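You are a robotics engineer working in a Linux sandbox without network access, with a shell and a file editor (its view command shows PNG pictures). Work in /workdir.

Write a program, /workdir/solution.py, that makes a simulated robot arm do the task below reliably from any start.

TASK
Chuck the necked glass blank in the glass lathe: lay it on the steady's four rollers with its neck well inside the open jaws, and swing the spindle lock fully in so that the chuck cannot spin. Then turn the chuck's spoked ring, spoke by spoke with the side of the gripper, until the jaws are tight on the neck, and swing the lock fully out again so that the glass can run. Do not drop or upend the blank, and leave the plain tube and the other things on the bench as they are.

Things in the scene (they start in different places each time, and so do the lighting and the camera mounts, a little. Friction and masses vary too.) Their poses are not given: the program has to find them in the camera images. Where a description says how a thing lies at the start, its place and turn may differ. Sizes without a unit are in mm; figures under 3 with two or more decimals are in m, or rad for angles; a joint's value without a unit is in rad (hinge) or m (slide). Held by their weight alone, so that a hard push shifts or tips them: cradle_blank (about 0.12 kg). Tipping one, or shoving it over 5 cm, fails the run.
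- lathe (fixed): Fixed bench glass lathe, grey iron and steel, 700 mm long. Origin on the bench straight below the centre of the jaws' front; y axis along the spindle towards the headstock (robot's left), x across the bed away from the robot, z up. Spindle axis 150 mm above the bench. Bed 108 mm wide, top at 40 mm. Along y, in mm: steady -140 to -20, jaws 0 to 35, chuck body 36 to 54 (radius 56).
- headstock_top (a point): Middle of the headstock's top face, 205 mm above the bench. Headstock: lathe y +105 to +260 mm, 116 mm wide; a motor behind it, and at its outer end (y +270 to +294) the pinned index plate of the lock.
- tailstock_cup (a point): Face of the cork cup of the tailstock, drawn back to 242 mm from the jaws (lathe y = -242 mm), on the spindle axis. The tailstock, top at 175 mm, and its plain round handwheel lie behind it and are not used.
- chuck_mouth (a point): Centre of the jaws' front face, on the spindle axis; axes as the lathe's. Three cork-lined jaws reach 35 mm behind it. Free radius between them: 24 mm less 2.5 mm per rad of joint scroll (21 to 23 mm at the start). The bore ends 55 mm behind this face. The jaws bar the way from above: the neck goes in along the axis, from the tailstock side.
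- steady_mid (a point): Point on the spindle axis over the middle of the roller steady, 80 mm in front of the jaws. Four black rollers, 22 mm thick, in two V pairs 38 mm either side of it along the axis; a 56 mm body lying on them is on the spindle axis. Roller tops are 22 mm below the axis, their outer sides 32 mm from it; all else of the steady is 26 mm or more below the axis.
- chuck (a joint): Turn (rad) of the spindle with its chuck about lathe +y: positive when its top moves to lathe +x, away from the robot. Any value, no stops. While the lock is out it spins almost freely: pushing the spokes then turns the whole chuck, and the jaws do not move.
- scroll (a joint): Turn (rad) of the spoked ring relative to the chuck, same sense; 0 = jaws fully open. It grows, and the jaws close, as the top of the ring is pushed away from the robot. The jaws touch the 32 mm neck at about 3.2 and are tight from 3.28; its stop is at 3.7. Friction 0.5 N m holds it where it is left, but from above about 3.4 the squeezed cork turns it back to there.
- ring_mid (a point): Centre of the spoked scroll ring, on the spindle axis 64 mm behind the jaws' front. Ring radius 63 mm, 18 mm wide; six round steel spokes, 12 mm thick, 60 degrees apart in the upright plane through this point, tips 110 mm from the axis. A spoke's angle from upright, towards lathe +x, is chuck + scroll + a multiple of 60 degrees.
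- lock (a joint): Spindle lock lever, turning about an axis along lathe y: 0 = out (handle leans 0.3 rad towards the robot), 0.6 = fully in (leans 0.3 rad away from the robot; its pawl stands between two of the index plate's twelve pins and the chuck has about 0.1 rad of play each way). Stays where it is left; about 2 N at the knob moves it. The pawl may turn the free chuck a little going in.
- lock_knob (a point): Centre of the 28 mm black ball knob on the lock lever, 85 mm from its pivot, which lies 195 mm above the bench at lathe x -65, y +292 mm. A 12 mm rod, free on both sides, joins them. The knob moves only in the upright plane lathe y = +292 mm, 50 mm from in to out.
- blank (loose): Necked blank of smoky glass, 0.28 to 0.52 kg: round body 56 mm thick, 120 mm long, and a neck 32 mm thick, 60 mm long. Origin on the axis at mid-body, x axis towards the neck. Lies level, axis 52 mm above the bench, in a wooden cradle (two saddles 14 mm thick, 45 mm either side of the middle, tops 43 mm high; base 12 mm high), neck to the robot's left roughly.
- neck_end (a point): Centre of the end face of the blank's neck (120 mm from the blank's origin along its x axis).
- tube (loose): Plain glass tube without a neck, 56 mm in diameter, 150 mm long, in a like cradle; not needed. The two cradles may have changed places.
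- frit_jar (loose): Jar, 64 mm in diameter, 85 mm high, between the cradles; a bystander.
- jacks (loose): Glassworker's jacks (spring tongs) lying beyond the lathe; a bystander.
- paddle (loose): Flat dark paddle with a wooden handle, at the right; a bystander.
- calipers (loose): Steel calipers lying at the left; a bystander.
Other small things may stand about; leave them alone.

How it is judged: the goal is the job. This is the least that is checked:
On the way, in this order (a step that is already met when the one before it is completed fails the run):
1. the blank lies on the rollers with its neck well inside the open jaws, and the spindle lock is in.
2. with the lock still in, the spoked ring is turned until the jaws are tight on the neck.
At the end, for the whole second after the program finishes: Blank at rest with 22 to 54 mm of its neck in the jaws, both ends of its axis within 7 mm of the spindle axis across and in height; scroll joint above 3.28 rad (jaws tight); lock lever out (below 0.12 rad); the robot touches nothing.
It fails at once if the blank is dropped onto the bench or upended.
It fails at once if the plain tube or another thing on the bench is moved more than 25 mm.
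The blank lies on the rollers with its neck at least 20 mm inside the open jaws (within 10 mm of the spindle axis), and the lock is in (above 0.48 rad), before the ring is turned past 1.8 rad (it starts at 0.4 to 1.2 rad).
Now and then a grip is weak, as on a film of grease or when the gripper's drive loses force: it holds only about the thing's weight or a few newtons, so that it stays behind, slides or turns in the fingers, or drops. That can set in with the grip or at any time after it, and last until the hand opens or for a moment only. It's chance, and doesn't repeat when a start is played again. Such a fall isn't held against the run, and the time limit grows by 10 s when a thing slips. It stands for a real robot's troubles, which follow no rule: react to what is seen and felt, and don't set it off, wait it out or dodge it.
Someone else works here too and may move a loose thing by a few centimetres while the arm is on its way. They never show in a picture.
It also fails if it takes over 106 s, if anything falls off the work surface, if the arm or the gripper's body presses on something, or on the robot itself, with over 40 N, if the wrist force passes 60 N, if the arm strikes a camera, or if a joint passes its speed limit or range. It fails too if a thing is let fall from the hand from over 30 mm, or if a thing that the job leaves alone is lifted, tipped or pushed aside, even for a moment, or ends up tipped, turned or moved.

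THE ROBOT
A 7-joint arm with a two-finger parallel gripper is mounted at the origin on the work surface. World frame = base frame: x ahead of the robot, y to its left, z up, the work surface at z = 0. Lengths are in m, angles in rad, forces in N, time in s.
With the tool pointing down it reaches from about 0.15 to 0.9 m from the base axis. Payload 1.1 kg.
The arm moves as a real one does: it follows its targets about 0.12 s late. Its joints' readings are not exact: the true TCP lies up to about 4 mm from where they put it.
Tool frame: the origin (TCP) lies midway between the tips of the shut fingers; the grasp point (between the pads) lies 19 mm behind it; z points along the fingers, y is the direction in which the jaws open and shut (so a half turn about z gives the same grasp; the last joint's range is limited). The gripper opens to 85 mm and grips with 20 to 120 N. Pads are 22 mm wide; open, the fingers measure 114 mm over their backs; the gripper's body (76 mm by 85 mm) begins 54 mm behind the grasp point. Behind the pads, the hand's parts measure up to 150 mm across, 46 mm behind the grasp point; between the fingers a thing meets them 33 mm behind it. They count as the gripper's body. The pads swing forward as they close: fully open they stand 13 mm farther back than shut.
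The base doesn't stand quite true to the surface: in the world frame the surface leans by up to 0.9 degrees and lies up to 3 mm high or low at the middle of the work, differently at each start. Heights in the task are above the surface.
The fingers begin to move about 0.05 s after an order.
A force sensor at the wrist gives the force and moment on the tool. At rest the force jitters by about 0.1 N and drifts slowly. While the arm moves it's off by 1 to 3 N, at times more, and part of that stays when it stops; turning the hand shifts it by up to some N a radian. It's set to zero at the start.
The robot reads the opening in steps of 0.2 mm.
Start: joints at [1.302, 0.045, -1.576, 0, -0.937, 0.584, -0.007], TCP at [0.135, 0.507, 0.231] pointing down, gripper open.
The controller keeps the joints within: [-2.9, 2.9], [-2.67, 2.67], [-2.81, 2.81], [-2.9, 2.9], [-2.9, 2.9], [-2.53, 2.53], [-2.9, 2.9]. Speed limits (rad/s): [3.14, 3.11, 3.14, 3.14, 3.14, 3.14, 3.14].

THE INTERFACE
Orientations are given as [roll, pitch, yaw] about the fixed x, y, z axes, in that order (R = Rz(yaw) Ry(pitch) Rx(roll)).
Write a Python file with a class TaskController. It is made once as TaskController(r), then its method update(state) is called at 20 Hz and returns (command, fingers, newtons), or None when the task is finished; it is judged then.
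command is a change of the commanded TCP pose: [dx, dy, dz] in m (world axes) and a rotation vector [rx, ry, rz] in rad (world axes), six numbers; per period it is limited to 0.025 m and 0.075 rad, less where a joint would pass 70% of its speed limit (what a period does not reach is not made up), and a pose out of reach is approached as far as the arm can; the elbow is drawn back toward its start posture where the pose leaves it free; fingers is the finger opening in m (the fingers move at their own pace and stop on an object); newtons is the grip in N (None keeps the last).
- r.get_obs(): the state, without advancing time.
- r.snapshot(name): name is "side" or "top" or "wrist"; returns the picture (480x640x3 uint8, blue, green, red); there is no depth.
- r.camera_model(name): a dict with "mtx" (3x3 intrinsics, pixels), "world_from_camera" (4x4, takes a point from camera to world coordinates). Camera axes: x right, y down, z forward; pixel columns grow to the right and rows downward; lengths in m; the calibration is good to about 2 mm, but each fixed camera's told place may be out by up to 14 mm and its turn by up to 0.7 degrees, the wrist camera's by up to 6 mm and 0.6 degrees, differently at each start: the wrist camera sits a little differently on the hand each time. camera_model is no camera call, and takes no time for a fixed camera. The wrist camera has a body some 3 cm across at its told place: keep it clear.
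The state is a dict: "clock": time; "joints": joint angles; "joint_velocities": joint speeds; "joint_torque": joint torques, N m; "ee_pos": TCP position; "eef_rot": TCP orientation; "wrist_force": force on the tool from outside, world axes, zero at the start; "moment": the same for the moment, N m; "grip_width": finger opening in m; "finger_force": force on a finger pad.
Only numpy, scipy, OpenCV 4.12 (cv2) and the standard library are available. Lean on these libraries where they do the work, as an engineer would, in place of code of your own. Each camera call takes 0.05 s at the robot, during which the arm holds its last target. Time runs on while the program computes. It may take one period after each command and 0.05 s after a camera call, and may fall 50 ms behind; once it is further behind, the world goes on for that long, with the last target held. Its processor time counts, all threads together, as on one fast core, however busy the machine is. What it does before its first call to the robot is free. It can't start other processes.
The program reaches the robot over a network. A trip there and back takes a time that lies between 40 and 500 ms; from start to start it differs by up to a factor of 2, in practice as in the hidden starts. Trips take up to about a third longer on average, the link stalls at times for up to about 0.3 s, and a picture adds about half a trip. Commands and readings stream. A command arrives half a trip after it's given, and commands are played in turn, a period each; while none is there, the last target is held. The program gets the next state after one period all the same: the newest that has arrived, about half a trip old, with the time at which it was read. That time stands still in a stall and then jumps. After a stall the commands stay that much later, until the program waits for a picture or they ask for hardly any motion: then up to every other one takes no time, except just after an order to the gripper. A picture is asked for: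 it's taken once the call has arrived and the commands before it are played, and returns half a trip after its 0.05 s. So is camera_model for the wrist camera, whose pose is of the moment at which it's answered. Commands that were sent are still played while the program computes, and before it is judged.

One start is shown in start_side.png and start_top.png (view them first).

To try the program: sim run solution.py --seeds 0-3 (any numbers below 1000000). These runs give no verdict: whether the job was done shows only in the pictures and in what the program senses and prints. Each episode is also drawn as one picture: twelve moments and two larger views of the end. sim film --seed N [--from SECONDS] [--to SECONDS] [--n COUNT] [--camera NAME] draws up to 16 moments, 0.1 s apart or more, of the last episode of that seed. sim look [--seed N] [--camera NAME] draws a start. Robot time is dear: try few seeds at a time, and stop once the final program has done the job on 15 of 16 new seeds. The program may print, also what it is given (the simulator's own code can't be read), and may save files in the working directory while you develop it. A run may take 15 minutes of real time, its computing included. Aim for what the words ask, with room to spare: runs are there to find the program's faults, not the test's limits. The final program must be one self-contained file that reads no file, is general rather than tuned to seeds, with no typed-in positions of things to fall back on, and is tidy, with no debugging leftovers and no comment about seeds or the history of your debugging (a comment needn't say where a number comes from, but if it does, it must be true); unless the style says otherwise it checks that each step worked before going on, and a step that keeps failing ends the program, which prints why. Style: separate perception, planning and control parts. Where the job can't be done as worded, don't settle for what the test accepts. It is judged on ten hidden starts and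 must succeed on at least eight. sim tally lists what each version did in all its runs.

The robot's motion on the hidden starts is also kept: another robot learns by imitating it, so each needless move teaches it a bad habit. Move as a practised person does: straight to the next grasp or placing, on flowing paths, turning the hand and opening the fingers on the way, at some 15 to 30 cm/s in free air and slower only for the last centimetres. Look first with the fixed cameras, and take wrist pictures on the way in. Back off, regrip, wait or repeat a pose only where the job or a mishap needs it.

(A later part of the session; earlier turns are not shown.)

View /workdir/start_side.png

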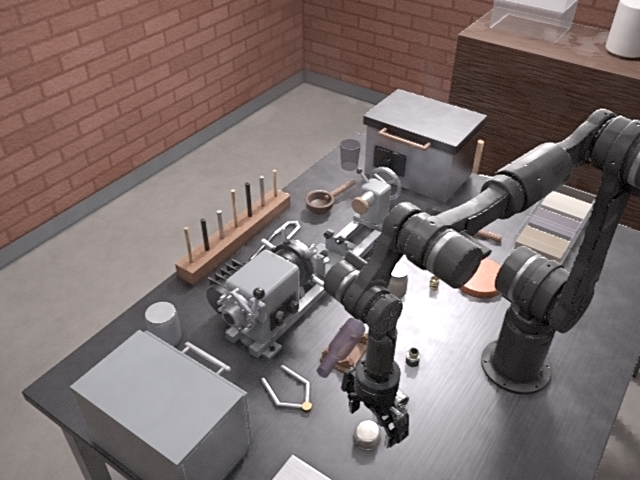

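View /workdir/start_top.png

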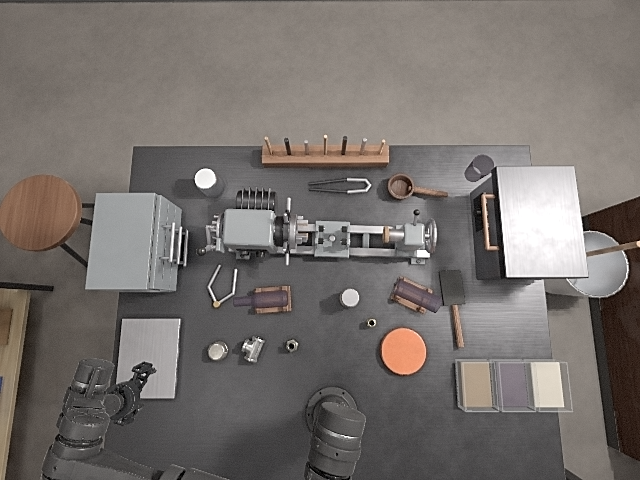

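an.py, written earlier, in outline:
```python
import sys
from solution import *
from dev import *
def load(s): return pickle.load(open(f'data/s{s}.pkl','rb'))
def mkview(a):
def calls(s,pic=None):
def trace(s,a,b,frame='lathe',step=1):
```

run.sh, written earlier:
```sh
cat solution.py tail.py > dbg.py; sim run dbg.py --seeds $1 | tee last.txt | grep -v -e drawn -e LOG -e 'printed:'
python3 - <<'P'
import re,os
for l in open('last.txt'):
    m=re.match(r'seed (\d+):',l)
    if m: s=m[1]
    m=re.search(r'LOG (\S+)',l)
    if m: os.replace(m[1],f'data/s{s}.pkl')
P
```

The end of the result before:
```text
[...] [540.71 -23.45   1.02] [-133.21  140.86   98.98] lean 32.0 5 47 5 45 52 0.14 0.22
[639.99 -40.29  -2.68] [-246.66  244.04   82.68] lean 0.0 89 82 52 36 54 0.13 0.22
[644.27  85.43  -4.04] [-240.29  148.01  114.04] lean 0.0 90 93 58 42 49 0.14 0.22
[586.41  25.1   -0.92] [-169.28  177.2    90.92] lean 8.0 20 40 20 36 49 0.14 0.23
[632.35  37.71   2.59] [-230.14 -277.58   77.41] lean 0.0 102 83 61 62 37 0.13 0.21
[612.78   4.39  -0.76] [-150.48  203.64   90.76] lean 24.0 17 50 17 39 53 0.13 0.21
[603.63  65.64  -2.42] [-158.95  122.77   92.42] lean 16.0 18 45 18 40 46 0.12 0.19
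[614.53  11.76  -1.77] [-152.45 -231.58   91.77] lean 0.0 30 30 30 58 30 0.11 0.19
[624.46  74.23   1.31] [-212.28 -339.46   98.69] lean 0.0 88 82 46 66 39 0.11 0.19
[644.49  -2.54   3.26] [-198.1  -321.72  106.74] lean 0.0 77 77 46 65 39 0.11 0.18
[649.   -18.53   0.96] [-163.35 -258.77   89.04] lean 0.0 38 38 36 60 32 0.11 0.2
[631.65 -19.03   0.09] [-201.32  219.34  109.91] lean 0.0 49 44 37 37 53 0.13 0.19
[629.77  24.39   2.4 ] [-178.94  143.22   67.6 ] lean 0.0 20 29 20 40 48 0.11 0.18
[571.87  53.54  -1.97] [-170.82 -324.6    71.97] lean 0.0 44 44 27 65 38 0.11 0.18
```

```bash
cd /workdir; sh run.sh 6; python3 -c "
from an import *
calls(6,'a.png');phases(6)"; tail -3 last.txt
```

View /workdir/a.png

```text
seed 6: ran (28.92 s, 0.57 s of it while the program computed)
  peaks (forces smoothed over 0.04 s; joint_speed as a share of its limit): {'wrist_N': 24.71, 'joint_speed': 0.23}
    Done: the blank is chucked and the lock is out.
1 run
survey_lathe [613.93  -4.04 150.     0.     0.    -1.4 ] 0.13
survey_blank [ 420. -235.   52.    0.    0.   90.] 0.22
wrist_mount [  79.35   18.41 -138.69  -14.    -13.99   89.4 ] 0.08
locate_knob 3.1 [532.23 291.46 275.06   0.    -0.    -1.4 ] delta [ 1.24  1.42 -1.15  0.   -0.    0.  ] 1.0 0.03
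plan_grasp [ 421.27 -223.61   34.85  127.28  127.28    0.  ] 0.0
locate_lying_blank 9.0 [ 417.01 -223.5    52.51   -0.4     0.4    88.63] delta [10.11  4.26  1.66  0.    0.51 -1.37] 0.82 0.1
plan_grasp [ 417.25 -213.65   36.42  128.54  125.49   -0.58] 0.0
locate_held_blank 12.2 [ 510.85 -141.51  213.96   -0.02    0.08   88.69] delta [-1.09  0.09 -1.77 -0.    0.1   0.12] 0.82 0.02
locate_steady 12.2 [610.44  -0.34 151.49   0.01   0.18  -0.97] delta [-4.82  2.19  2.64  0.    0.18  0.42] 0.82 0.05
spoke_angle -0.8 0.92 0.07
locate_chucked_blank 18.7 [ 608.06 -140.32  151.48    0.14    0.13   89.03] delta [-60.   0.   0.  -0.   0.   0.] 0.0 0.01
0.0 find_lock:681 | 3.0 wrist_view:657 | 3.1 swing_lock:697 | 5.2 swing_lock:698 | 5.7 chuck_blank:706 | 9.0 wrist_view:657 | 9.1 chuck_blank:711 | 10.3 chuck_blank:714 | 10.7 chuck_blank:716 | 12.2 wrist_view:657 | 12.4 chuck_blank:733 | 14.6 settle:611 | 14.8 chuck_blank:736 | 16.5 chuck_blank:738 | 16.8 chuck_blank:740 | 17.6 chuck_blank:742 | 18.7 wrist_view:657 | 18.8 tighten:756 | 22.5 tighten:757 | 23.0 run:644 | 23.6 swing_lock:697 | 26.2 swing_lock:698 | 26.7 run:647 | 27.5 
    LOG data/r_221612868_8851.pkl
seed 6 drawn, picture: /workdir/pics/film_27_6.png
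1 run
```

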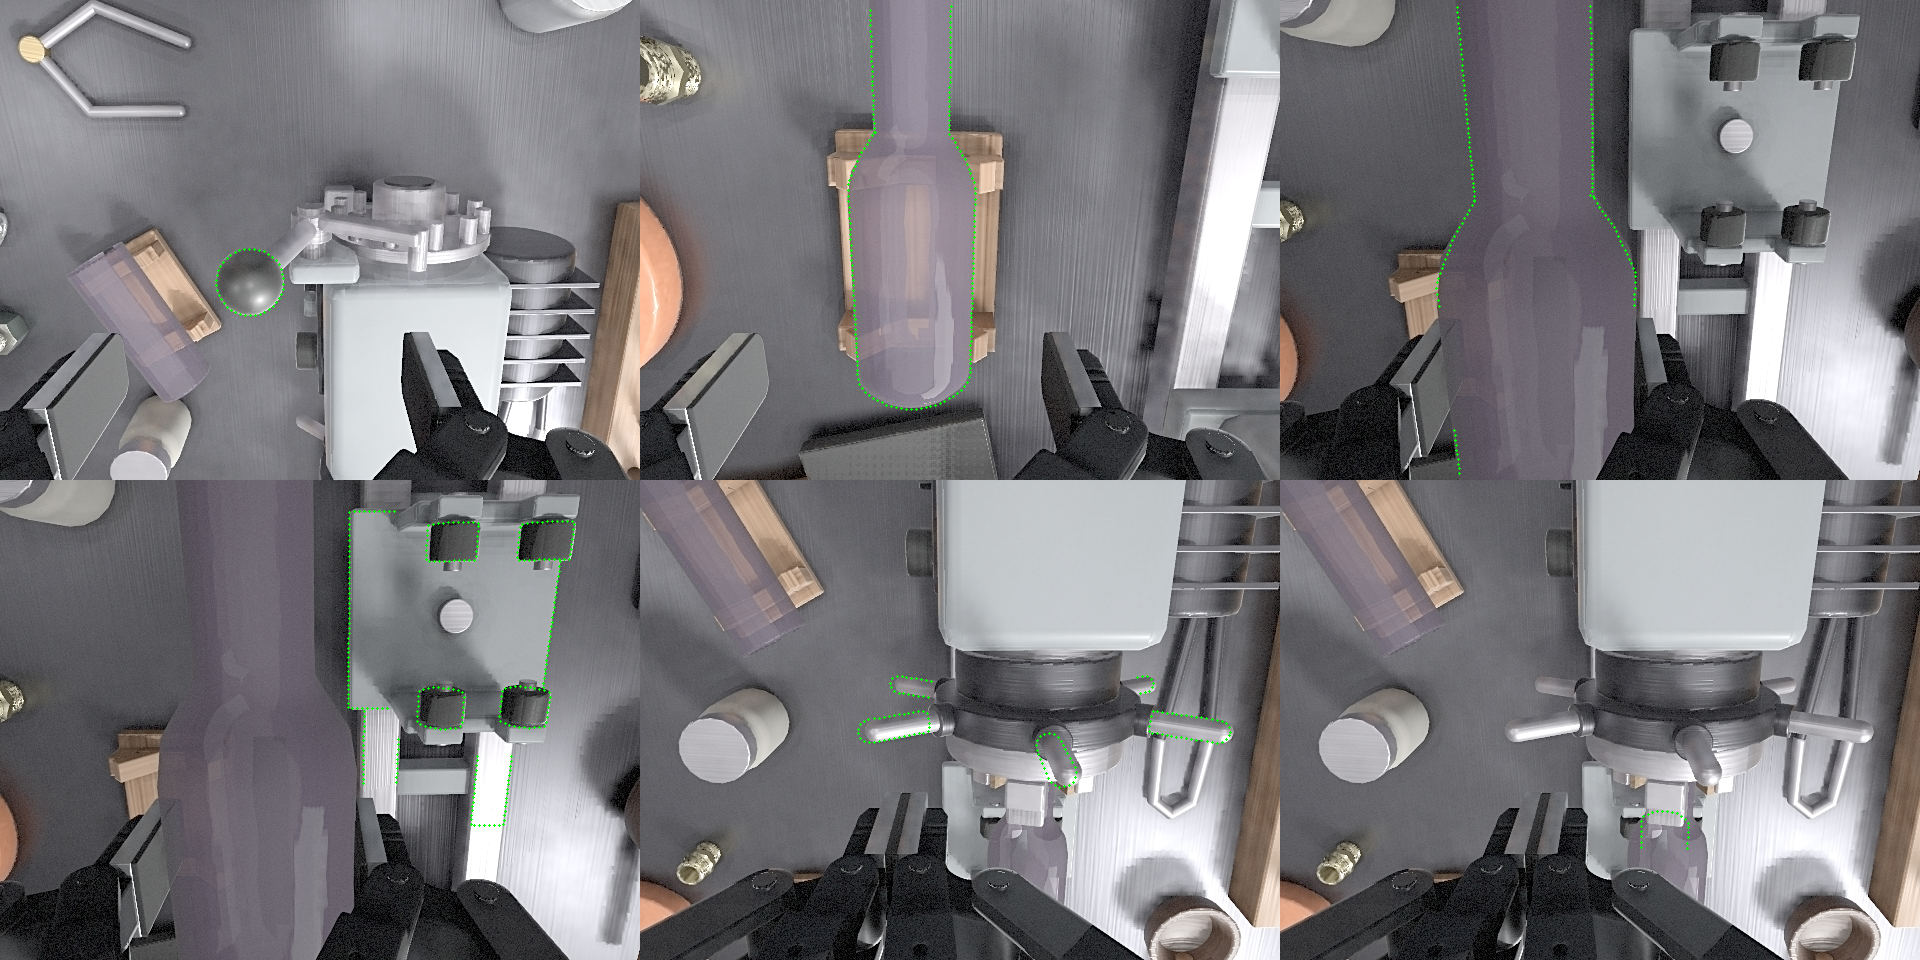

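```bash
cd /workdir; python3 -c "
from an import *
trace(6,3.9,6.2,'lock');print();trace(6,10.2,11.2);print();trace(6,13.4,17.2,step=2);print();trace(6,19,23.6);print();trace(6,25,27.4,'lock')"
```

View /workdir/pics/film_27_6.png

```text
3.93 [-71.9 291.7 114.7] [-74.2 292.2 156.3] F [ 1.   0.9 -0.6] M [-0.    0.01 -0.01] 85.0 0 swing_lock:697
3.98 [-70.8 291.8 108.9] [-73.9 292.1 148.5] F [-0.5  0.8 -0.1] M [-0.01  0.01 -0.01] 85.0 0 swing_lock:697
4.03 [-68.6 291.9 104.8] [-73.7 291.9 140.2] F [-0.8 -1.1 -0.5] M [-0.01 -0.01 -0.  ] 85.0 0 swing_lock:697
4.08 [-65.2 292.  102.8] [-73.3 291.9 131.9] F [-1.7 -1.1 -0.1] M [-0.02  0.   -0.01] 85.0 0 swing_lock:697
4.12 [-61.2 292.  102.3] [-72.9 292.  125.3] F [-0.9 -0.3 -1.2] M [0.01 0.01 0.  ] 85.0 0 swing_lock:697
4.18 [-57.4 292.  102.7] [-72.3 292.  116.9] F [ 0.2  1.  -0. ] M [-0.    0.01 -0.01] 85.0 0 swing_lock:697
4.22 [-54.  292.  103.1] [-71.5 292.  111.8] F [0.1 0.  0.3] M [-0.    0.03  0.  ] 85.0 0 swing_lock:697
4.28 [-50.5 292.  103.4] [-69.8 292.  107.1] F [-0.1  1.  -0.3] M [-0.01  0.04 -0.02] 85.0 0 swing_lock:697
4.33 [-47.  292.  103.8] [-67.5 291.8 103.5] F [-0.5  0.9  0.4] M [ 0.01 -0.    0.  ] 85.0 0 swing_lock:697
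4.38 [-43.5 292.  104. ] [-64.6 291.5 100.8] F [-0.   1.3 -0.7] M [-0.    0.04 -0.01] 85.0 0 swing_lock:697
4.43 [-40.  292.  104.1] [-60.5 291.6 100.2] F [-4.7  0.8  4.8] M [ 0.    0.97 -0.01] 85.0 2 swing_lock:697
4.47 [-36.5 292.  104. ] [-57.7 291.7 101. ] F [-4.4 -1.2  3.5] M [-0.16  0.83  0.03] 85.0 2 swing_lock:697
4.53 [-33.  292.  103.8] [-53.3 292.  102.3] F [-4.1 -2.4  3. ] M [-0.3   0.6   0.07] 85.0 1 swing_lock:697
4.58 [-29.5 292.  103.5] [-48.2 292.4 103.5] F [-3.1 -1.8  2.9] M [-0.23  0.52  0.04] 85.0 1 swing_lock:697
4.62 [-26.1 292.  103.1] [-44.9 292.6 104.1] F [-2.8 -1.   2.9] M [-0.15  0.51  0.03] 85.0 1 swing_lock:697
4.68 [-22.6 292.  102.5] [-40.5 292.7 104.6] F [-3.4 -0.8  2.8] M [-0.08  0.47  0.01] 85.0 1 swing_lock:697
4.72 [-19.2 292.  101.9] [-37.5 292.8 104.6] F [-2.5  0.   2.6] M [-0.06  0.44  0.02] 85.0 1 swing_lock:697
4.78 [-16.  292.  101.5] [-33.9 292.9 104.6] F [-1.6 -0.1  2.7] M [-0.03  0.41 -0.  ] 85.0 1 swing_lock:697
4.83 [-13.6 292.  101.2] [-29.9 293.  104.2] F [-1.3  0.2  1.8] M [-0.    0.36  0.  ] 85.0 1 swing_lock:697
4.88 [-12.1 292.  101.2] [-26.6 293.  103.8] F [-4.5  1.3  5.9] M [ 0.09  1.51 -0.02] 85.0 5 swing_lock:697
4.93 [-11.3 292.  101.2] [-24.3 292.7 103.3] F [-3.4  0.3  3.8] M [-0.02  0.74  0.  ] 85.0 2 swing_lock:697
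4.97 [-10.6 292.  101.2] [-20.7 293.1 102.9] F [-1.  -0.9  0.9] M [-0.12  0.26  0.02] 85.0 1 swing_lock:697
5.03 [-10.1 292.  101.2] [-16.4 293.2 102.2] F [-0.9  0.4  1.6] M [ 0.04  0.22 -0.  ] 85.0 1 swing_lock:697
5.08 [ -9.7 292.  101.2] [-13.9 293.1 101.6] F [-0.6  0.2  0.8] M [ 0.08  0.22 -0.03] 85.0 1 swing_lock:697
5.12 [ -9.5 292.  101.2] [-12.5 293.  101.4] F [-0.2  0.3 -0.2] M [ 0.12  0.19 -0.04] 85.0 1 swing_lock:697
5.17 [ -9.4 292.  101.2] [-12.  292.9 101.2] F [-4.9  3.   1.6] M [ 0.54  0.87 -0.15] 85.0 2 swing_lock:697
5.23 [ -9.4 292.  101.2] [-12.  292.9 101.2] F [-6.9  3.5  0.5] M [ 0.59  1.13 -0.15] 85.0 3 swing_lock:698
5.28 [ -9.4 292.  101.2] [-12.  292.9 101.1] F [-7.1  3.5  0.6] M [ 0.59  1.22 -0.16] 85.0 3 swing_lock:698
5.33 [ -9.4 292.  101.2] [-12.  292.9 101.1] F [-7.9  3.4  0.7] M [ 0.6   1.3  -0.17] 85.0 4 swing_lock:698
5.38 [ -9.4 292.  101.2] [-12.  292.9 101.1] F [-8.2  3.6  0.9] M [ 0.59  1.33 -0.16] 85.0 4 swing_lock:698
5.42 [ -9.4 292.  101.2] [-12.  292.9 101.1] F [-8.4  3.5  0.9] M [ 0.59  1.36 -0.18] 85.0 4 swing_lock:698
5.48 [ -9.4 292.  101.2] [-12.  292.9 101.1] F [-8.1  3.6  0.9] M [ 0.6   1.34 -0.16] 85.0 4 swing_lock:698
5.53 [ -9.4 292.  101.2] [-12.  292.9 101.1] F [-8.2  3.8  0.9] M [ 0.61  1.31 -0.18] 85.0 4 swing_lock:698
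5.58 [ -9.4 292.  101.2] [-12.  292.9 101.1] F [-8.1  3.7  0.9] M [ 0.61  1.3  -0.18] 85.0 4 swing_lock:698
5.62 [ -9.4 292.  101.2] [-12.  292.9 101.1] F [-7.9  3.7  0.8] M [ 0.61  1.27 -0.18] 85.0 4 swing_lock:698
5.67 [ -9.4 292.  101.2] [-12.  292.9 101.1] F [-7.9  3.9  0.7] M [ 0.6   1.31 -0.17] 85.0 4 swing_lock:698
5.72 [ -9.7 292.  101.2] [-12.  292.9 101.1] F [-8.1  3.8  0.5] M [ 0.6   1.31 -0.16] 85.0 4 chuck_blank:706
5.78 [-11.1 292.  101.2] [-12.  292.9 101.1] F [-8.2  3.7  0.3] M [ 0.6   1.31 -0.17] 85.0 4 chuck_blank:706
5.82 [-13.7 292.  101.7] [-12.  292.9 101.1] F [-8.3  3.7  0.3] M [ 0.6   1.3  -0.17] 85.0 4 chuck_blank:706
5.88 [-16.7 292.  103.6] [-12.  292.9 101.1] F [-8.1  3.6  0.2] M [ 0.61  1.28 -0.16] 85.0 4 chuck_blank:706
5.93 [-18.7 292.  107. ] [-12.  292.9 101.1] F [-8.1  3.6  0.1] M [ 0.59  1.31 -0.16] 85.0 4 chuck_blank:706
5.98 [-19.3 292.  112.2] [-12.  292.9 101.1] F [-8.1  3.7  0.1] M [ 0.6   1.3  -0.15] 85.0 4 chuck_blank:706
6.03 [-19.4 292.  119. ] [-12.  292.9 101.1] F [-7.5  3.7  0.5] M [ 0.64  1.21 -0.17] 85.0 4 chuck_blank:706
6.08 [-19.4 292.  127.2] [-12.3 292.5 101.2] F [-1.2  0.7  0. ] M [ 0.11  0.1  -0.03] 85.0 0 chuck_blank:706
6.13 [-19.6 291.8 135.5] [-13.1 292.2 102.6] F [-0.1 -0.  -0.3] M [-0.01 -0.02 -0.01] 85.0 0 chuck_blank:706
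6.17 [-20.6 290.9 143.2] [-13.8 292.2 104.9] F [-0.6 -0.4 -1. ] M [-0.    0.02  0.  ] 85.0 0 chuck_blank:706

10.23 [-189.2 -216.6 -115.6] [-189.3 -215.9  -97.2] F [-0.3 -0.6  0.7] M [ 0.    0.   -0.01] 85.0 0 chuck_blank:711
10.28 [-189.2 -216.6 -115.6] [-189.2 -216.  -101.3] F [-0.2 -0.1  0.5] M [ 0.01 -0.01 -0.01] 85.0 0 chuck_blank:714
10.32 [-189.2 -216.6 -115.6] [-189.2 -216.  -105.9] F [-0.7  0.  -0.5] M [ 0.01  0.   -0.01] 85.0 0 chuck_blank:714
10.38 [-189.2 -216.6 -115.6] [-189.4 -215.9 -109.9] F [-0.8  0.2 -0.7] M [-0.   -0.   -0.01] 85.0 0 chuck_blank:714
10.43 [-189.2 -216.6 -115.6] [-189.6 -215.8 -113.2] F [-0.6  0.  -1. ] M [-0.  0.  0.] 85.0 0 chuck_blank:714
10.48 [-189.2 -216.6 -115.6] [-189.7 -215.8 -114.6] F [-0.3  0.8 -0.4] M [ 0.01  0.   -0.  ] 83.7 0 chuck_blank:714
10.53 [-189.2 -216.6 -115.6] [-189.5 -215.9 -115.1] F [-0.1  0.4 -0.2] M [ 0.01 -0.01  0.01] 78.4 0 chuck_blank:714
10.58 [-189.2 -216.6 -115.6] [-189.2 -216.1 -115.1] F [-0.1 -0.2  0.4] M [-0.    0.   -0.01] 70.5 0 chuck_blank:714
10.62 [-189.2 -216.6 -115.6] [-189.1 -216.1 -115.1] F [-0.1  0.1  0.3] M [-0.   -0.01 -0.  ] 64.6 0 chuck_blank:714
10.68 [-189.2 -216.6 -115.6] [-189.1 -216.1 -115.1] F [-0.1 -0.1  0.6] M [ 0.    0.04 -0.  ] 57.4 0 chuck_blank:714
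10.72 [-189.2 -216.6 -115.2] [-188.8 -216.3 -114.8] F [-2.7  1.7 25.2] M [ 0.28  0.35 -0.09] 54.3 61 chuck_blank:716
10.78 [-189.2 -216.5 -113.8] [-188.8 -216.3 -114.8] F [-2.9  2.1 24.7] M [ 0.32  0.4  -0.08] 54.3 61 chuck_blank:716
10.82 [-189.2 -216.5 -110.8] [-188.8 -216.3 -114.8] F [-2.9  2.2 24.9] M [ 0.33  0.4  -0.08] 54.3 61 chuck_blank:716
10.88 [-189.2 -216.5 -106. ] [-188.8 -216.3 -114.8] F [-2.9  2.  24.7] M [ 0.33  0.41 -0.09] 54.3 61 chuck_blank:716
10.93 [-189.2 -216.4  -99.5] [-188.8 -216.3 -114.8] F [-2.9  2.1 24.7] M [ 0.33  0.4  -0.08] 54.3 61 chuck_blank:716
10.97 [-189.3 -216.4  -92.2] [-188.8 -216.3 -114.8] F [-3.   2.1 24.8] M [ 0.33  0.39 -0.07] 54.3 61 chuck_blank:716
11.03 [-189.3 -216.3  -84.7] [-188.8 -216.3 -114.7] F [-2.3  1.6 15.7] M [ 0.24  0.28 -0.08] 54.3 61 chuck_blank:716
11.07 [-189.3 -216.3  -77.2] [-188.8 -216.3 -114.5] F [-0.6 -0.1 -2.3] M [-0.03  0.01 -0.04] 54.3 63 chuck_blank:716
11.12 [-189.3 -216.2  -69.7] [-189.6 -216.  -113.4] F [ 0.4 -0.6 -4.6] M [-0.04 -0.09 -0.01] 54.3 64 chuck_blank:716
11.18 [-189.4 -216.2  -62.2] [-192.  -214.8 -110.3] F [ 0.7 -0.5 -5.6] M [ 0.04  0.07 -0.01] 54.3 64 chuck_blank:716

13.43 [   0.1 -123.5   -0.5] [ -20.8 -126.    29.9] F [-1.1  0.1 -4.6] M [ 0.01 -0.07 -0.01] 54.3 64 chuck_blank:733
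13.54 [   0.1 -120.7   -9. ] [  -5.5 -124.6   19.9] F [ 0.8  1.2 -4.5] M [-0.02 -0.16 -0.01] 54.3 64 chuck_blank:733
13.63 [   0.1 -114.3  -11.7] [  -1.2 -123.3    8.7] F [ 0.4  1.6 -4.9] M [ 0.03  0.02 -0.01] 54.3 64 chuck_blank:733
13.73 [   0.1 -109.   -11.7] [   1.8 -122.5   -0.6] F [ 0.9 -0.6 -4.7] M [-0.06 -0.07 -0.  ] 54.3 64 chuck_blank:733
13.84 [   0.1 -104.   -11.7] [   0.5 -118.    -8. ] F [-0.  -0.9 -3.8] M [-0.04  0.03 -0.  ] 54.3 64 chuck_blank:733
13.93 [  0.1 -99.  -11.7] [   0.  -112.4  -10.6] F [-0.3 -0.2 -5.4] M [-0.01  0.02 -0.01] 54.3 64 chuck_blank:733
14.04 [  0.1 -94.  -11.7] [   0.4 -107.1  -12. ] F [-0.3 -2.3 -4.3] M [-0.2   0.04 -0.01] 54.3 64 chuck_blank:733
14.13 [  0.1 -89.  -11.7] [   0.4 -102.   -12.8] F [-0.8 -0.1 -3.8] M [-0.01  0.   -0.01] 54.3 64 chuck_blank:733
14.24 [  0.1 -84.  -11.7] [  0.7 -96.5 -12.4] F [-0.2 -0.4 -4. ] M [ 0.    0.02 -0.01] 54.3 64 chuck_blank:733
14.33 [  0.1 -79.  -11.7] [  1.  -92.  -11.7] F [-0.7  0.1 -4.5] M [-0.07  0.01 -0.01] 54.3 64 chuck_blank:733
14.44 [  0.1 -74.  -11.7] [  1.3 -86.8 -11.3] F [-0.3  0.8 -5.6] M [-0.14 -0.03 -0.03] 54.3 64 chuck_blank:733
14.54 [  0.1 -70.1 -11.7] [  0.8 -81.8 -11.2] F [ 0.1 -0.4 -5.2] M [-0.19 -0.02 -0.03] 54.3 64 chuck_blank:733
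14.59 [  0.1 -68.9 -11.7] [  0.7 -79.3 -11.2] F [ 0.4 -0.3 -5.1] M [-0.19 -0.03 -0.04] 54.3 64 chuck_blank:733
14.59 [  0.1 -68.9 -11.7] [  0.7 -79.3 -11.2] F [ 0.4 -0.3 -5.1] M [-0.19 -0.03 -0.04] 54.3 64 settle:611
14.84 [  0.1 -68.9 -11.8] [  0.4 -69.7 -11.1] F [-0.  -0.3 -5.9] M [-0.21 -0.06 -0.03] 54.3 64 chuck_blank:736
14.93 [  0.1 -68.9 -12. ] [  0.3 -69.5 -11.1] F [-0.  -0.5 -5.8] M [-0.24 -0.05 -0.03] 54.3 64 chuck_blank:736
15.03 [  0.1 -68.9 -12.3] [  0.3 -69.2 -11.1] F [ 0.1 -0.8 -5.4] M [-0.24 -0.05 -0.05] 54.3 64 chuck_blank:736
15.14 [  0.1 -68.9 -12.6] [  0.3 -68.7 -11.1] F [ 0.2 -0.4 -5.6] M [-0.22 -0.03 -0.02] 54.3 64 chuck_blank:736
15.24 [  0.1 -68.9 -12.9] [  0.3 -68.6 -11.3] F [ 0.2 -0.2 -5.3] M [-0.15 -0.07 -0.03] 54.3 64 chuck_blank:736
15.34 [  0.1 -68.9 -13.4] [  0.3 -68.5 -11.5] F [ 0.2 -0.3 -4.9] M [-0.11 -0.05 -0.04] 54.3 64 chuck_blank:736
15.43 [  0.1 -68.9 -14. ] [  0.2 -68.4 -11.6] F [ 0.1  0.1 -4.8] M [-0.08 -0.04 -0.03] 54.3 64 chuck_blank:736
15.53 [  0.1 -68.9 -14.6] [  0.2 -68.4 -11.8] F [-0.  -0.1 -4.5] M [-0.04 -0.03 -0.02] 54.3 64 chuck_blank:736
15.63 [  0.1 -68.9 -15.2] [  0.1 -68.4 -12.1] F [-0.  -0.  -4.2] M [-0.01  0.01 -0.01] 54.3 64 chuck_blank:736
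15.74 [  0.1 -68.9 -15.8] [  0.  -68.4 -12.4] F [-0.1  0.2 -4. ] M [0. 0. 0.] 54.3 64 chuck_blank:736
15.82 [  0.1 -68.9 -16.4] [ -0.1 -68.4 -12.7] F [-0.1 -0.  -4.3] M [0.01 0.01 0.01] 54.3 64 chuck_blank:736
15.93 [  0.1 -68.9 -16.9] [ -0.1 -68.4 -13.1] F [-0.3  0.  -4.4] M [-0.01  0.02  0.  ] 54.3 64 chuck_blank:736
16.03 [  0.1 -68.9 -17.3] [ -0.2 -68.3 -13.5] F [-0.3  0.1 -3.9] M [-0.    0.03  0.  ] 54.3 64 chuck_blank:736
16.13 [  0.1 -68.9 -17.6] [  0.  -68.4 -14.7] F [-0.6 -0.  -3.7] M [-0.01  0.01 -0.01] 54.3 64 chuck_blank:736
16.24 [  0.1 -68.9 -17.9] [  0.  -68.4 -15.8] F [-0.5 -0.2 -4.1] M [-0.01  0.01 -0.  ] 54.3 64 chuck_blank:736
16.32 [  0.1 -68.9 -18.1] [  0.2 -68.4 -16.3] F [-0.1 -0.3 -3.9] M [-0.04 -0.02  0.01] 54.3 64 chuck_blank:736
16.43 [  0.1 -68.9 -18.2] [  0.5 -68.4 -16.6] F [ 0.2  0.2 -3.2] M [-0.05 -0.03  0.02] 54.3 64 chuck_blank:736
16.53 [  0.1 -68.9 -18.2] [  0.7 -68.4 -16.8] F [ 0.3 -0.  -2.2] M [-0.04 -0.08  0.02] 54.3 64 chuck_blank:738
16.63 [  0.1 -68.9 -18.2] [  0.8 -68.5 -17. ] F [ 0.6  0.2 -1.8] M [-0.06 -0.12  0.02] 54.3 64 chuck_blank:738
16.73 [  0.1 -68.9 -18.2] [  0.7 -68.4 -17.1] F [-0.2  0.  -0.1] M [ 0.01  0.01 -0.01] 64.8 0 chuck_blank:738
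16.83 [  0.1 -68.9 -16.4] [  0.7 -68.5 -17.1] F [-0.2  0.2  0.1] M [-0.01  0.01  0.  ] 78.6 0 chuck_blank:740
16.93 [  0.1 -68.9  -8.5] [  0.7 -68.5 -17.1] F [-0.2  0.   0.3] M [-0.01  0.01 -0.01] 85.0 0 chuck_blank:740
17.03 [  0.1 -68.9   7.5] [  0.7 -68.5 -17.1] F [-0.3 -0.1 -0.1] M [ 0.    0.   -0.01] 85.0 0 chuck_blank:740
17.05 [  0.1 -69.   30.3] [  0.7 -68.4 -17.1] F [-0.3 -0.   0.2] M [ 0.01  0.01 -0.  ] 85.0 0 chuck_blank:740

19.12 [-58.5  64.  139.1] [-60.1  64.5 141.2] F [-0.4 -0.1  0.2] M [ 0.    0.01 -0.01] 0.0 0 tighten:756
19.18 [-56.   64.  137.5] [-60.1  64.4 141.2] F [-0.3  0.2  0.2] M [ 0.01 -0.01 -0.01] 0.0 0 tighten:756
19.23 [-52.1  64.  134.5] [-60.   64.4 141.2] F [-0.3  0.1 -0.1] M [ 0.  0. -0.] 0.0 0 tighten:756
19.28 [-47.2  64.  129.6] [-60.   64.4 141.2] F [-0.1  0.2  0.1] M [ 0.01 -0.01 -0.  ] 0.0 0 tighten:756
19.32 [-42.4  64.  122.6] [-60.   64.4 141.2] F [-0.2  0.1  0.1] M [ 0.01 -0.02 -0.  ] 0.0 0 tighten:756
19.38 [-38.8  64.  114.3] [-59.9  64.3 140.6] F [-0.3 -0.1  0.7] M [-0.    0.01 -0.01] 0.0 0 tighten:756
19.43 [-36.6  64.  106. ] [-58.6  64.5 137.9] F [-0.6 -0.6  1.4] M [-0.02  0.05 -0.  ] 0.0 0 tighten:756
19.48 [-35.4  64.   98.5] [-55.7  64.8 135.1] F [-0.7  0.   0.6] M [ 0.    0.04 -0.  ] 0.0 0 tighten:756
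19.52 [-34.3  64.   92.4] [-50.9  65.2 130.8] F [-0.9 -0.2  1.2] M [ 0.02  0.01 -0.  ] 0.0 0 tighten:756
19.58 [-32.3  64.   87.8] [-45.   65.3 123.8] F [ 0.1 -0.2  2. ] M [-0.01  0.02 -0.01] 0.0 0 tighten:756
19.63 [-29.   64.   85.2] [-40.   65.4 117.4] F [0.6 1.1 1.1] M [ 0.   -0.03  0.01] 0.0 0 tighten:756
19.68 [-24.8  64.   84.1] [-36.2  65.3 110.3] F [0.7 0.8 1.5] M [-0.01 -0.04 -0.01] 0.0 0 tighten:756
19.73 [-20.2  64.   84. ] [-34.4  65.1 102.7] F [ 0.9 -0.1  1. ] M [ 0.01 -0.03  0.  ] 0.0 0 tighten:756
19.77 [-15.7  64.   84. ] [-33.8  64.9  96.8] F [ 0.9 -0.3 -1.3] M [ 0. -0. -0.] 0.0 0 tighten:756
19.82 [-11.2  64.   84. ] [-32.9  64.7  91.3] F [ 0.2 -0.2 -1. ] M [-0.01  0.01  0.01] 0.0 0 tighten:756
19.88 [-6.7 64.  83.7] [-31.   64.6  87.5] F [1.  0.2 0. ] M [ 0.01  0.01 -0.  ] 0.0 0 tighten:756
19.93 [-2.3 64.  83.2] [-28.6  64.4  84.2] F [-1.4  0.6 -0.9] M [-0.01  0.05  0.  ] 0.0 0 tighten:756
19.98 [ 2.2 64.  82.6] [-24.3  64.3  82.5] F [-1.4  0.4 -0.4] M [-0.01  0.04 -0.01] 0.0 0 tighten:756
20.03 [ 6.6 64.  81.7] [-18.1  64.4  82.5] F [-0.4  0.5  1.3] M [-0.01  0.   -0.01] 0.0 0 tighten:756
20.08 [10.9 64.  80.6] [-14.1  64.3  82.8] F [-2.5  0.2 -0.8] M [-0.04  0.47 -0.02] -0.0 1 tighten:756
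20.12 [15.3 64.  79.3] [-11.   64.3  82.8] F [-5.5  1.   0.7] M [ 0.13  0.96 -0.01] -0.0 3 tighten:756
20.15 [19.5 64.  77.8] [-9.3 64.2 82.8] F [-5.9  1.7  2.8] M [0.2  0.96 0.  ] -0.0 3 tighten:756
20.15 [23.6 64.  76.1] [-9.3 64.2 82.8] F [-5.9  1.7  2.8] M [0.2  0.96 0.  ] -0.0 3 tighten:756
20.15 [27.7 64.  74.2] [-9.3 64.2 82.8] F [-5.9  1.7  2.8] M [0.2  0.96 0.  ] -0.0 3 tighten:756
20.15 [31.7 64.  72.1] [-9.3 64.2 82.8] F [-5.9  1.7  2.8] M [0.2  0.96 0.  ] -0.0 3 tighten:756
20.38 [35.5 64.  69.9] [ 9.3 64.3 80.7] F [-4.5  0.2  2.6] M [-0.1   0.76 -0.01] -0.0 3 tighten:756
20.43 [38.6 64.  67.9] [10.3 64.3 80.5] F [-5.3  0.   2.6] M [-0.07  0.86 -0.01] -0.0 3 tighten:756
20.48 [40.8 64.  66.5] [10.8 64.3 80.5] F [-6.1  0.3  1.5] M [-0.07  1.02 -0.02] -0.0 3 tighten:756
20.53 [41.7 64.  65.9] [13.2 64.3 80. ] F [-7.1 -0.7  1.6] M [-0.13  1.08 -0.04] -0.0 3 tighten:756
20.57 [42.  64.  65.8] [16.3 64.2 79.1] F [-5.3 -1.1  3.1] M [-0.15  1.01 -0.03] -0.0 3 tighten:756
20.63 [41.7 64.  66. ] [21.4 64.2 77.4] F [-6.1 -0.3  2.9] M [-0.12  0.93 -0.01] -0.0 3 tighten:756
20.68 [40.6 64.  66.8] [25.1 64.2 76.1] F [-6.  -0.3  2.7] M [-0.12  0.87 -0.03] -0.0 3 tighten:756
20.73 [38.4 64.  68.8] [29.5 64.2 74.2] F [-5.4 -0.4  4.5] M [-0.13  0.84 -0.02] -0.0 3 tighten:756
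20.77 [35.  64.  72.3] [33.6 64.2 72.1] F [-4.7 -1.6  4.9] M [-0.15  0.75 -0.02] -0.0 3 tighten:756
20.83 [31.3 64.  77.6] [37.8 64.2 69.9] F [-4.  -1.4  5.9] M [-0.16  0.63 -0.03] -0.0 3 tighten:756
20.88 [27.7 64.  84.6] [40.1 64.2 68.5] F [-3.7 -1.2  5.4] M [-0.18  0.55 -0.03] -0.0 3 tighten:756
20.93 [24.1 64.  93.1] [41.7 64.2 67.4] F [-3.3 -0.8  5.4] M [-0.18  0.51 -0.03] -0.0 3 tighten:756
20.98 [ 19.8  64.  102.3] [42.4 64.2 66.9] F [-3.3 -0.7  5.2] M [-0.18  0.5  -0.02] -0.0 3 tighten:756
21.02 [ 14.4  64.  111.1] [42.4 64.2 67. ] F [-3.4 -0.8  4.9] M [-0.17  0.51 -0.02] -0.0 3 tighten:756
21.08 [  7.4  64.  118.4] [42.4 64.2 67.1] F [-2.7 -0.6  2. ] M [-0.15  0.47 -0.02] -0.0 2 tighten:756
21.13 [ -1.3  64.  123.6] [42.  64.2 68.6] F [-0.  -0.1 -0.7] M [ 0.01 -0.04 -0.01] -0.0 0 tighten:756
21.17 [-11.   64.  126.6] [40.8 64.  70.3] F [ 0.2 -0.1 -1. ] M [ 0.   -0.05 -0.  ] -0.0 0 tighten:756
21.23 [-21.6  64.  127.8] [36.4 63.6 75.4] F [ 0.7  1.4 -1.8] M [ 0.01 -0.02  0.01] 0.0 0 tighten:756
21.27 [-32.4  64.  128. ] [31.8 63.1 81.9] F [-0.1  1.7 -1.8] M [-0.    0.02 -0.  ] 0.0 0 tighten:756
21.33 [-42.7  64.  127.9] [26.5 62.7 91.1] F [ 0.3  1.1 -0.8] M [-0.01 -0.01  0.  ] 0.0 0 tighten:756
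21.38 [-51.9  64.  127.3] [21.3 62.7 99.6] F [1.1 0.9 0.1] M [-0.01 -0.   -0.  ] 0.0 0 tighten:756
21.43 [-59.6  64.  125.1] [ 16.2  62.9 108.8] F [ 0.4  1.5 -0.4] M [ 0. -0.  0.] 0.0 0 tighten:756
21.48 [-65.6  64.  120.5] [ 10.7  63.3 117.6] F [1.4 1.1 1.2] M [-0.01 -0.04 -0.  ] 0.0 0 tighten:756
21.52 [-69.2  64.  113.8] [  4.6  63.4 123.3] F [1.  1.2 2. ] M [ 0.02 -0.05 -0.01] 0.0 0 tighten:756
21.57 [-70.2  64.  106.1] [ -5.2  63.4 127.8] F [ 0.2 -1.4  1.7] M [-0.01 -0.01  0.  ] 0.0 0 tighten:756
21.62 [-69.8  64.   98.4] [-15.9  63.4 130.2] F [-0.9 -0.8  1.1] M [0.01 0.01 0.  ] 0.0 0 tighten:756
21.68 [-69.   64.   91.3] [-26.5  63.4 131.2] F [-0.4  0.   0.7] M [-0.   -0.   -0.01] 0.0 0 tighten:756
21.73 [-67.9  64.   85.3] [-37.   63.4 131.4] F [-1.8  1.4  1.3] M [-0.    0.02 -0.  ] 0.0 0 tighten:756
21.77 [-65.8  64.   81.1] [-45.1  63.4 131. ] F [-0.9  0.9  2.3] M [-0.01  0.04  0.01] 0.0 0 tighten:756
21.83 [-62.4  64.   78.8] [-55.9  63.5 128.9] F [0.2 1.4 2.3] M [ 0.01  0.05 -0.  ] 0.0 0 tighten:756
21.88 [-58.1  64.   78.1] [-62.   63.5 125.3] F [-0.4 -0.3  1.7] M [0.   0.05 0.  ] 0.0 0 tighten:756
21.92 [-53.6  64.   78.6] [-64.9  63.5 121.8] F [-0.9  2.   2. ] M [ 0.    0.04 -0.  ] 0.0 0 tighten:756
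21.98 [-49.2  64.   79.6] [-68.8  63.4 113.9] F [-0.3  1.8 -0.3] M [ 0.01  0.03 -0.  ] 0.0 0 tighten:756
22.02 [-44.9  64.   80.8] [-70.4  63.3 106.5] F [-0.9 -0.2  1.1] M [0.01 0.05 0.  ] 0.0 0 tighten:756
22.07 [-40.5  64.   81.7] [-69.9  63.4  99.9] F [-1.   0.1 -0. ] M [ 0.01  0.03 -0.  ] 0.0 0 tighten:756
22.13 [-36.1  64.   82.5] [-68.4  63.6  92.4] F [-0.7 -0.4 -0.6] M [-0.    0.02 -0.01] 0.0 0 tighten:756
22.18 [-31.6  64.   83.1] [-66.4  63.8  87.1] F [-1.  -0.   0.1] M [0.   0.02 0.01] 0.0 0 tighten:756
22.23 [-27.1  64.   83.6] [-64.1  64.1  82.4] F [-0.8  0.6 -0.9] M [ 0.  0. -0.] 0.0 0 tighten:756
22.28 [-22.6  64.   83.8] [-61.3  64.5  78.8] F [-1.7 -0.  -1. ] M [ 0.    0.05 -0.  ] 0.0 0 tighten:756
22.32 [-18.1  64.   84. ] [-57.4  65.   77.7] F [-3.   0.5 -0.9] M [ 0.01  0.04 -0.  ] 0.0 0 tighten:756
22.38 [-13.6  64.   84. ] [-54.7  65.   78.4] F [-9.9 -1.6  8.2] M [-0.26  1.68 -0.04] -0.0 5 tighten:756
22.43 [-9.2 64.  83.9] [-50.8  65.   80. ] F [-11.1  -1.6  11.3] M [-0.38  1.72 -0.04] -0.0 5 tighten:756
22.48 [-9.2 64.  83.9] [-46.7  65.1  81.5] F [-10.1  -1.4  10.9] M [-0.52  1.67 -0.06] -0.0 5 tighten:757
22.53 [-9.2 64.  83.9] [-40.3  65.2  83.2] F [-8.6 -1.4 10.2] M [-0.42  1.32 -0.06] -0.0 4 tighten:757
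22.58 [-9.2 64.  83.9] [-35.2  65.3  83.9] F [-7.1 -1.4  7.6] M [-0.25  1.16 -0.03] -0.0 4 tighten:757
22.62 [-9.2 64.  83.9] [-31.2  65.4  84.2] F [-7.3 -0.3  6.7] M [-0.18  1.08 -0.03] -0.0 3 tighten:757
22.68 [-9.2 64.  83.9] [-25.9  65.4  84.4] F [-6.9  0.4  5.5] M [-0.15  1.   -0.04] -0.0 3 tighten:757
22.73 [-9.2 64.  83.9] [-22.   65.5  84.4] F [-6.2  0.5  6.1] M [-0.15  0.97 -0.03] -0.0 3 tighten:757
22.77 [-9.2 64.  83.9] [-18.2  65.5  84.4] F [-6.1 -0.8  6.3] M [-0.15  0.92 -0.02] -0.0 3 tighten:757
22.82 [-9.2 64.  83.9] [-13.4  65.6  84.2] F [-4.3 -0.1  5.1] M [-0.12  0.78 -0.02] -0.0 3 tighten:757
22.88 [-9.2 64.  83.9] [-11.   65.6  83.8] F [-4.8  0.7  5.7] M [-0.07  0.78 -0.03] -0.0 3 tighten:757
22.93 [-9.2 64.  83.9] [-10.6  65.6  83.7] F [-5.3 -0.1  5.9] M [-0.06  0.81 -0.03] -0.0 3 tighten:757
22.98 [-9.4 64.  84.1] [-10.6  65.6  83.7] F [-5.2 -0.1  5. ] M [-0.06  0.8  -0.02] -0.0 3 run:644
23.03 [-10.5  64.   84.9] [-10.6  65.6  83.7] F [-5.3 -0.4  4.9] M [-0.06  0.8  -0.02] -0.0 2 run:644
23.08 [-12.8  64.   86.9] [-10.5  65.6  83.7] F [-5.5  0.3  4.5] M [ 0.04  0.86 -0.02] -0.0 3 run:644
23.13 [-16.   64.   90.5] [-10.4  65.5  83.7] F [-5.4  1.3  3.9] M [0.23 0.85 0.  ] -0.0 3 run:644
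23.18 [-19.3  64.   95.8] [-10.4  65.6  83.7] F [-5.3  1.5  3.9] M [ 0.25  0.86 -0.01] -0.0 3 run:644
23.23 [-22.1  64.  102.8] [-10.4  65.5  83.7] F [-5.4  1.5  4.1] M [0.24 0.84 0.01] -0.0 3 run:644
23.28 [-24.3  64.  110.3] [-10.4  65.5  83.9] F [-4.2  1.6 -0.8] M [ 0.25  0.78 -0.  ] -0.0 2 run:644
23.32 [-26.2  64.  117.2] [-10.6  65.5  84.9] F [-1.3  0.4 -2.1] M [0.01 0.32 0.  ] -0.0 1 run:644
23.38 [-27.6  64.  122.5] [-11.6  65.3  88.8] F [-0.2  0.7 -0.7] M [ 0.01 -0.06 -0.  ] -0.0 0 run:644
23.43 [-28.5  64.  125.7] [-14.2  65.1  93.2] F [-0.2  0.  -1.6] M [ 0.02 -0.03 -0.  ] 0.0 0 run:644
23.48 [-29.   64.  127.4] [-19.4  64.4  99.9] F [-0.4  1.   0.2] M [-0.    0.02 -0.01] 0.0 0 run:644
23.52 [-29.1  64.  127.9] [-22.7  64.  105.4] F [-0.8  0.5  0.2] M [0.01 0.04 0.  ] 0.0 0 run:644
23.58 [-29.2  64.  128. ] [-25.5  63.7 113.6] F [-0.4  0.1  1.4] M [-0.    0.02 -0.  ] 0.0 0 run:644

25.02 [-62.7 292.  103.9] [-58.8 291.1 142. ] F [0.8 0.6 0.9] M [ 0.06 -0.01  0.01] 85.0 0 swing_lock:697
25.08 [-66.3 292.  102.5] [-58.6 292.5 132.7] F [ 1.   1.9 -0.4] M [ 0.02 -0.01 -0.  ] 85.0 0 swing_lock:697
25.12 [-70.2 292.  102.4] [-59.  292.5 125.6] F [1.6 1.7 1. ] M [ 0.02  0.   -0.  ] 85.0 0 swing_lock:697
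25.18 [-73.8 292.  102.8] [-59.7 292.1 117.6] F [ 1.1  1.9 -0.2] M [ 0.01 -0.01  0.  ] 85.0 0 swing_lock:697
25.23 [-77.3 292.  103.2] [-60.8 291.6 110.9] F [ 0.6  0.1 -0.3] M [-0.02 -0.01  0.  ] 85.0 0 swing_lock:697
25.27 [-80.8 292.  103.6] [-62.6 291.4 105.2] F [ 0.4 -0.7 -0.2] M [-0.01 -0.04  0.  ] 85.0 0 swing_lock:697
25.33 [-84.3 292.  103.9] [-66.  291.3 100.6] F [-0.1 -0.7  0.5] M [ 0.   -0.02  0.01] 85.0 0 swing_lock:697
25.38 [-87.8 292.  104. ] [-69.  291.8  99.6] F [ 0.3 -0.3 -0.5] M [ 0.01 -0.02  0.01] 85.0 0 swing_lock:697
25.43 [-91.3 292.  104.1] [-70.9 292.2 100.2] F [ 3.1 -2.6 -0.7] M [-0.46 -0.4  -0.1 ] 85.0 1 swing_lock:697
25.48 [-94.8 292.  104. ] [-74.1 292.3 101.6] F [ 2.4 -2.3  0.6] M [-0.37 -0.37 -0.11] 85.0 1 swing_lock:697
25.52 [-98.3 292.  103.7] [-77.8 292.3 103.1] F [ 3.3 -3.5 -1.1] M [-0.4  -0.38 -0.11] 85.0 1 swing_lock:697
25.58 [-101.7  292.   103.4] [-82.  292.4 104.4] F [ 1.9 -4.   0.7] M [-0.52 -0.51 -0.12] 85.0 1 swing_lock:697
25.62 [-105.2  292.   102.9] [-84.8 292.5 105.1] F [ 2.1 -3.1  1.4] M [-0.48 -0.56 -0.13] 85.0 1 swing_lock:697
25.68 [-108.7  292.   102.3] [-88.2 292.8 105.7] F [ 3.3 -2.3  2.7] M [-0.32 -0.61 -0.08] 85.0 2 swing_lock:697
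25.73 [-112.1  292.   101.7] [-91.6 293.  106. ] F [ 2.5 -0.9  2.4] M [-0.19 -0.62 -0.05] 85.0 1 swing_lock:697
25.78 [-115.   292.   101.4] [-95.9 293.2 105.8] F [2.9 0.4 3.7] M [-0.05 -0.6  -0.02] 85.0 1 swing_lock:697
25.82 [-117.1  292.   101.2] [-99.1 293.2 105.4] F [3.6 0.  2.9] M [ 0.   -0.53  0.01] 85.0 1 swing_lock:697
25.88 [-118.2  292.   101.2] [-103.6  293.1  104.5] F [2.3 0.1 2.7] M [ 0.04 -0.47  0.  ] 85.0 1 swing_lock:697
25.93 [-119.   292.   101.2] [-106.8  292.9  103.7] F [ 2.2 -0.2  1.6] M [ 0.04 -0.44  0.01] 85.0 1 swing_lock:697
25.98 [-119.6  292.   101.2] [-110.5  292.7  102.9] F [1.9 0.  2.5] M [ 0.05 -0.39  0.01] 85.0 1 swing_lock:697
26.01 [-120.1  292.   101.2] [-112.7  292.6  102.5] F [ 1.2 -0.   2.2] M [ 0.07 -0.36  0.02] 85.0 1 swing_lock:697
26.01 [-120.4  292.   101.2] [-112.7  292.6  102.5] F [ 1.2 -0.   2.2] M [ 0.07 -0.36  0.02] 85.0 1 swing_lock:697
26.12 [-120.6  292.   101.2] [-117.8  292.5  101.8] F [1.2 0.7 1.2] M [ 0.13 -0.3   0.03] 85.0 1 swing_lock:697
26.18 [-120.6  292.   101.2] [-118.8  292.5  101.8] F [1.5 0.9 0.2] M [ 0.16 -0.27  0.04] 85.0 1 swing_lock:697
26.23 [-120.6  292.   101.2] [-119.   292.5  101.7] F [1.7 1.2 0.8] M [ 0.15 -0.28  0.05] 85.0 1 swing_lock:698
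26.27 [-120.6  292.   101.2] [-119.1  292.5  101.7] F [1.9 0.8 1.1] M [ 0.16 -0.31  0.04] 85.0 1 swing_lock:698
26.32 [-120.6  292.   101.2] [-119.3  292.5  101.7] F [1.4 1.5 0.6] M [ 0.18 -0.32  0.04] 85.0 1 swing_lock:698
26.38 [-120.6  292.   101.2] [-119.7  292.5  101.7] F [1.4 1.7 0.2] M [ 0.23 -0.31  0.06] 85.0 1 swing_lock:698
26.43 [-120.6  292.   101.2] [-119.8  292.5  101.7] F [2.9 1.2 0. ] M [ 0.16 -0.49  0.03] 85.0 1 swing_lock:698
26.48 [-120.6  292.   101.2] [-119.8  292.5  101.7] F [ 3.6  1.1 -0.3] M [ 0.19 -0.62  0.04] 85.0 2 swing_lock:698
26.52 [-120.6  292.   101.2] [-119.8  292.5  101.7] F [ 3.9  1.2 -0.5] M [ 0.19 -0.64  0.05] 85.0 2 swing_lock:698
26.57 [-120.6  292.   101.2] [-119.8  292.5  101.7] F [ 4.3  1.5 -0.7] M [ 0.22 -0.67  0.05] 85.0 2 swing_lock:698
26.63 [-120.6  292.   101.2] [-119.8  292.5  101.7] F [ 4.2  1.5 -0.7] M [ 0.23 -0.68  0.06] 85.0 2 swing_lock:698
26.68 [-120.6  292.   101.2] [-119.8  292.5  101.7] F [ 4.4  1.6 -1. ] M [ 0.24 -0.68  0.05] 85.0 2 swing_lock:698
26.73 [-120.3  292.   101.2] [-119.8  292.5  101.7] F [ 4.5  1.6 -1.2] M [ 0.25 -0.7   0.08] 85.0 2 run:647
26.78 [-118.9  292.   101.2] [-119.9  292.5  101.7] F [ 4.7  2.  -1.2] M [ 0.29 -0.75  0.08] 85.0 2 run:647
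26.83 [-116.3  292.   101.7] [-119.9  292.5  101.7] F [ 5.   2.  -1.7] M [ 0.3  -0.79  0.08] 85.0 3 run:647
26.88 [-113.3  292.   103.6] [-119.9  292.5  101.7] F [ 5.2  1.9 -1.7] M [ 0.3  -0.79  0.07] 85.0 3 run:647
26.92 [-111.3  292.   107. ] [-119.9  292.5  101.7] F [ 5.1  2.1 -1.8] M [ 0.31 -0.78  0.08] 85.0 3 run:647
26.98 [-110.7  292.   112.2] [-119.9  292.5  101.7] F [ 5.1  2.  -1.5] M [ 0.31 -0.78  0.08] 85.0 3 run:647
27.02 [-110.6  292.   119. ] [-119.9  292.5  101.7] F [ 5.1  2.  -1.7] M [ 0.32 -0.78  0.08] 85.0 3 run:647
27.07 [-110.6  292.   127.4] [-119.8  292.5  101.8] F [ 3.5  1.1 -2.2] M [ 0.18 -0.55  0.03] 85.0 2 run:647
27.13 [-110.6  292.   136.1] [-119.4  292.3  102.7] F [-0.1  0.6 -0.6] M [-0.01  0.05 -0.  ] 85.0 0 run:647
27.18 [-110.6  292.   143.9] [-117.9  292.2  104.4] F [ 0.6  0.  -0.4] M [-0.01  0.02  0.  ] 85.0 0 run:647
27.23 [-110.6  292.   149.7] [-115.5  292.5  107.9] F [-0.5 -0.9 -1.1] M [ 0.01 -0.03 -0.01] 85.0 0 run:647
27.28 [-110.6  292.   153.4] [-113.6  292.5  113.9] F [-0.4 -0.1 -0. ] M [ 0.01 -0.02 -0.01] 85.0 0 run:647
27.32 [-110.6  292.   155.3] [-112.8  292.5  119.5] F [-1.2 -0.6  1.5] M [-0.01 -0.    0.  ] 85.0 0 run:647
27.37 [-110.6  292.   156. ] [-112.2  292.5  125.5] F [-1.2 -1.4 -0.6] M [-0.    0.   -0.02] 85.0 0 run:647
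```

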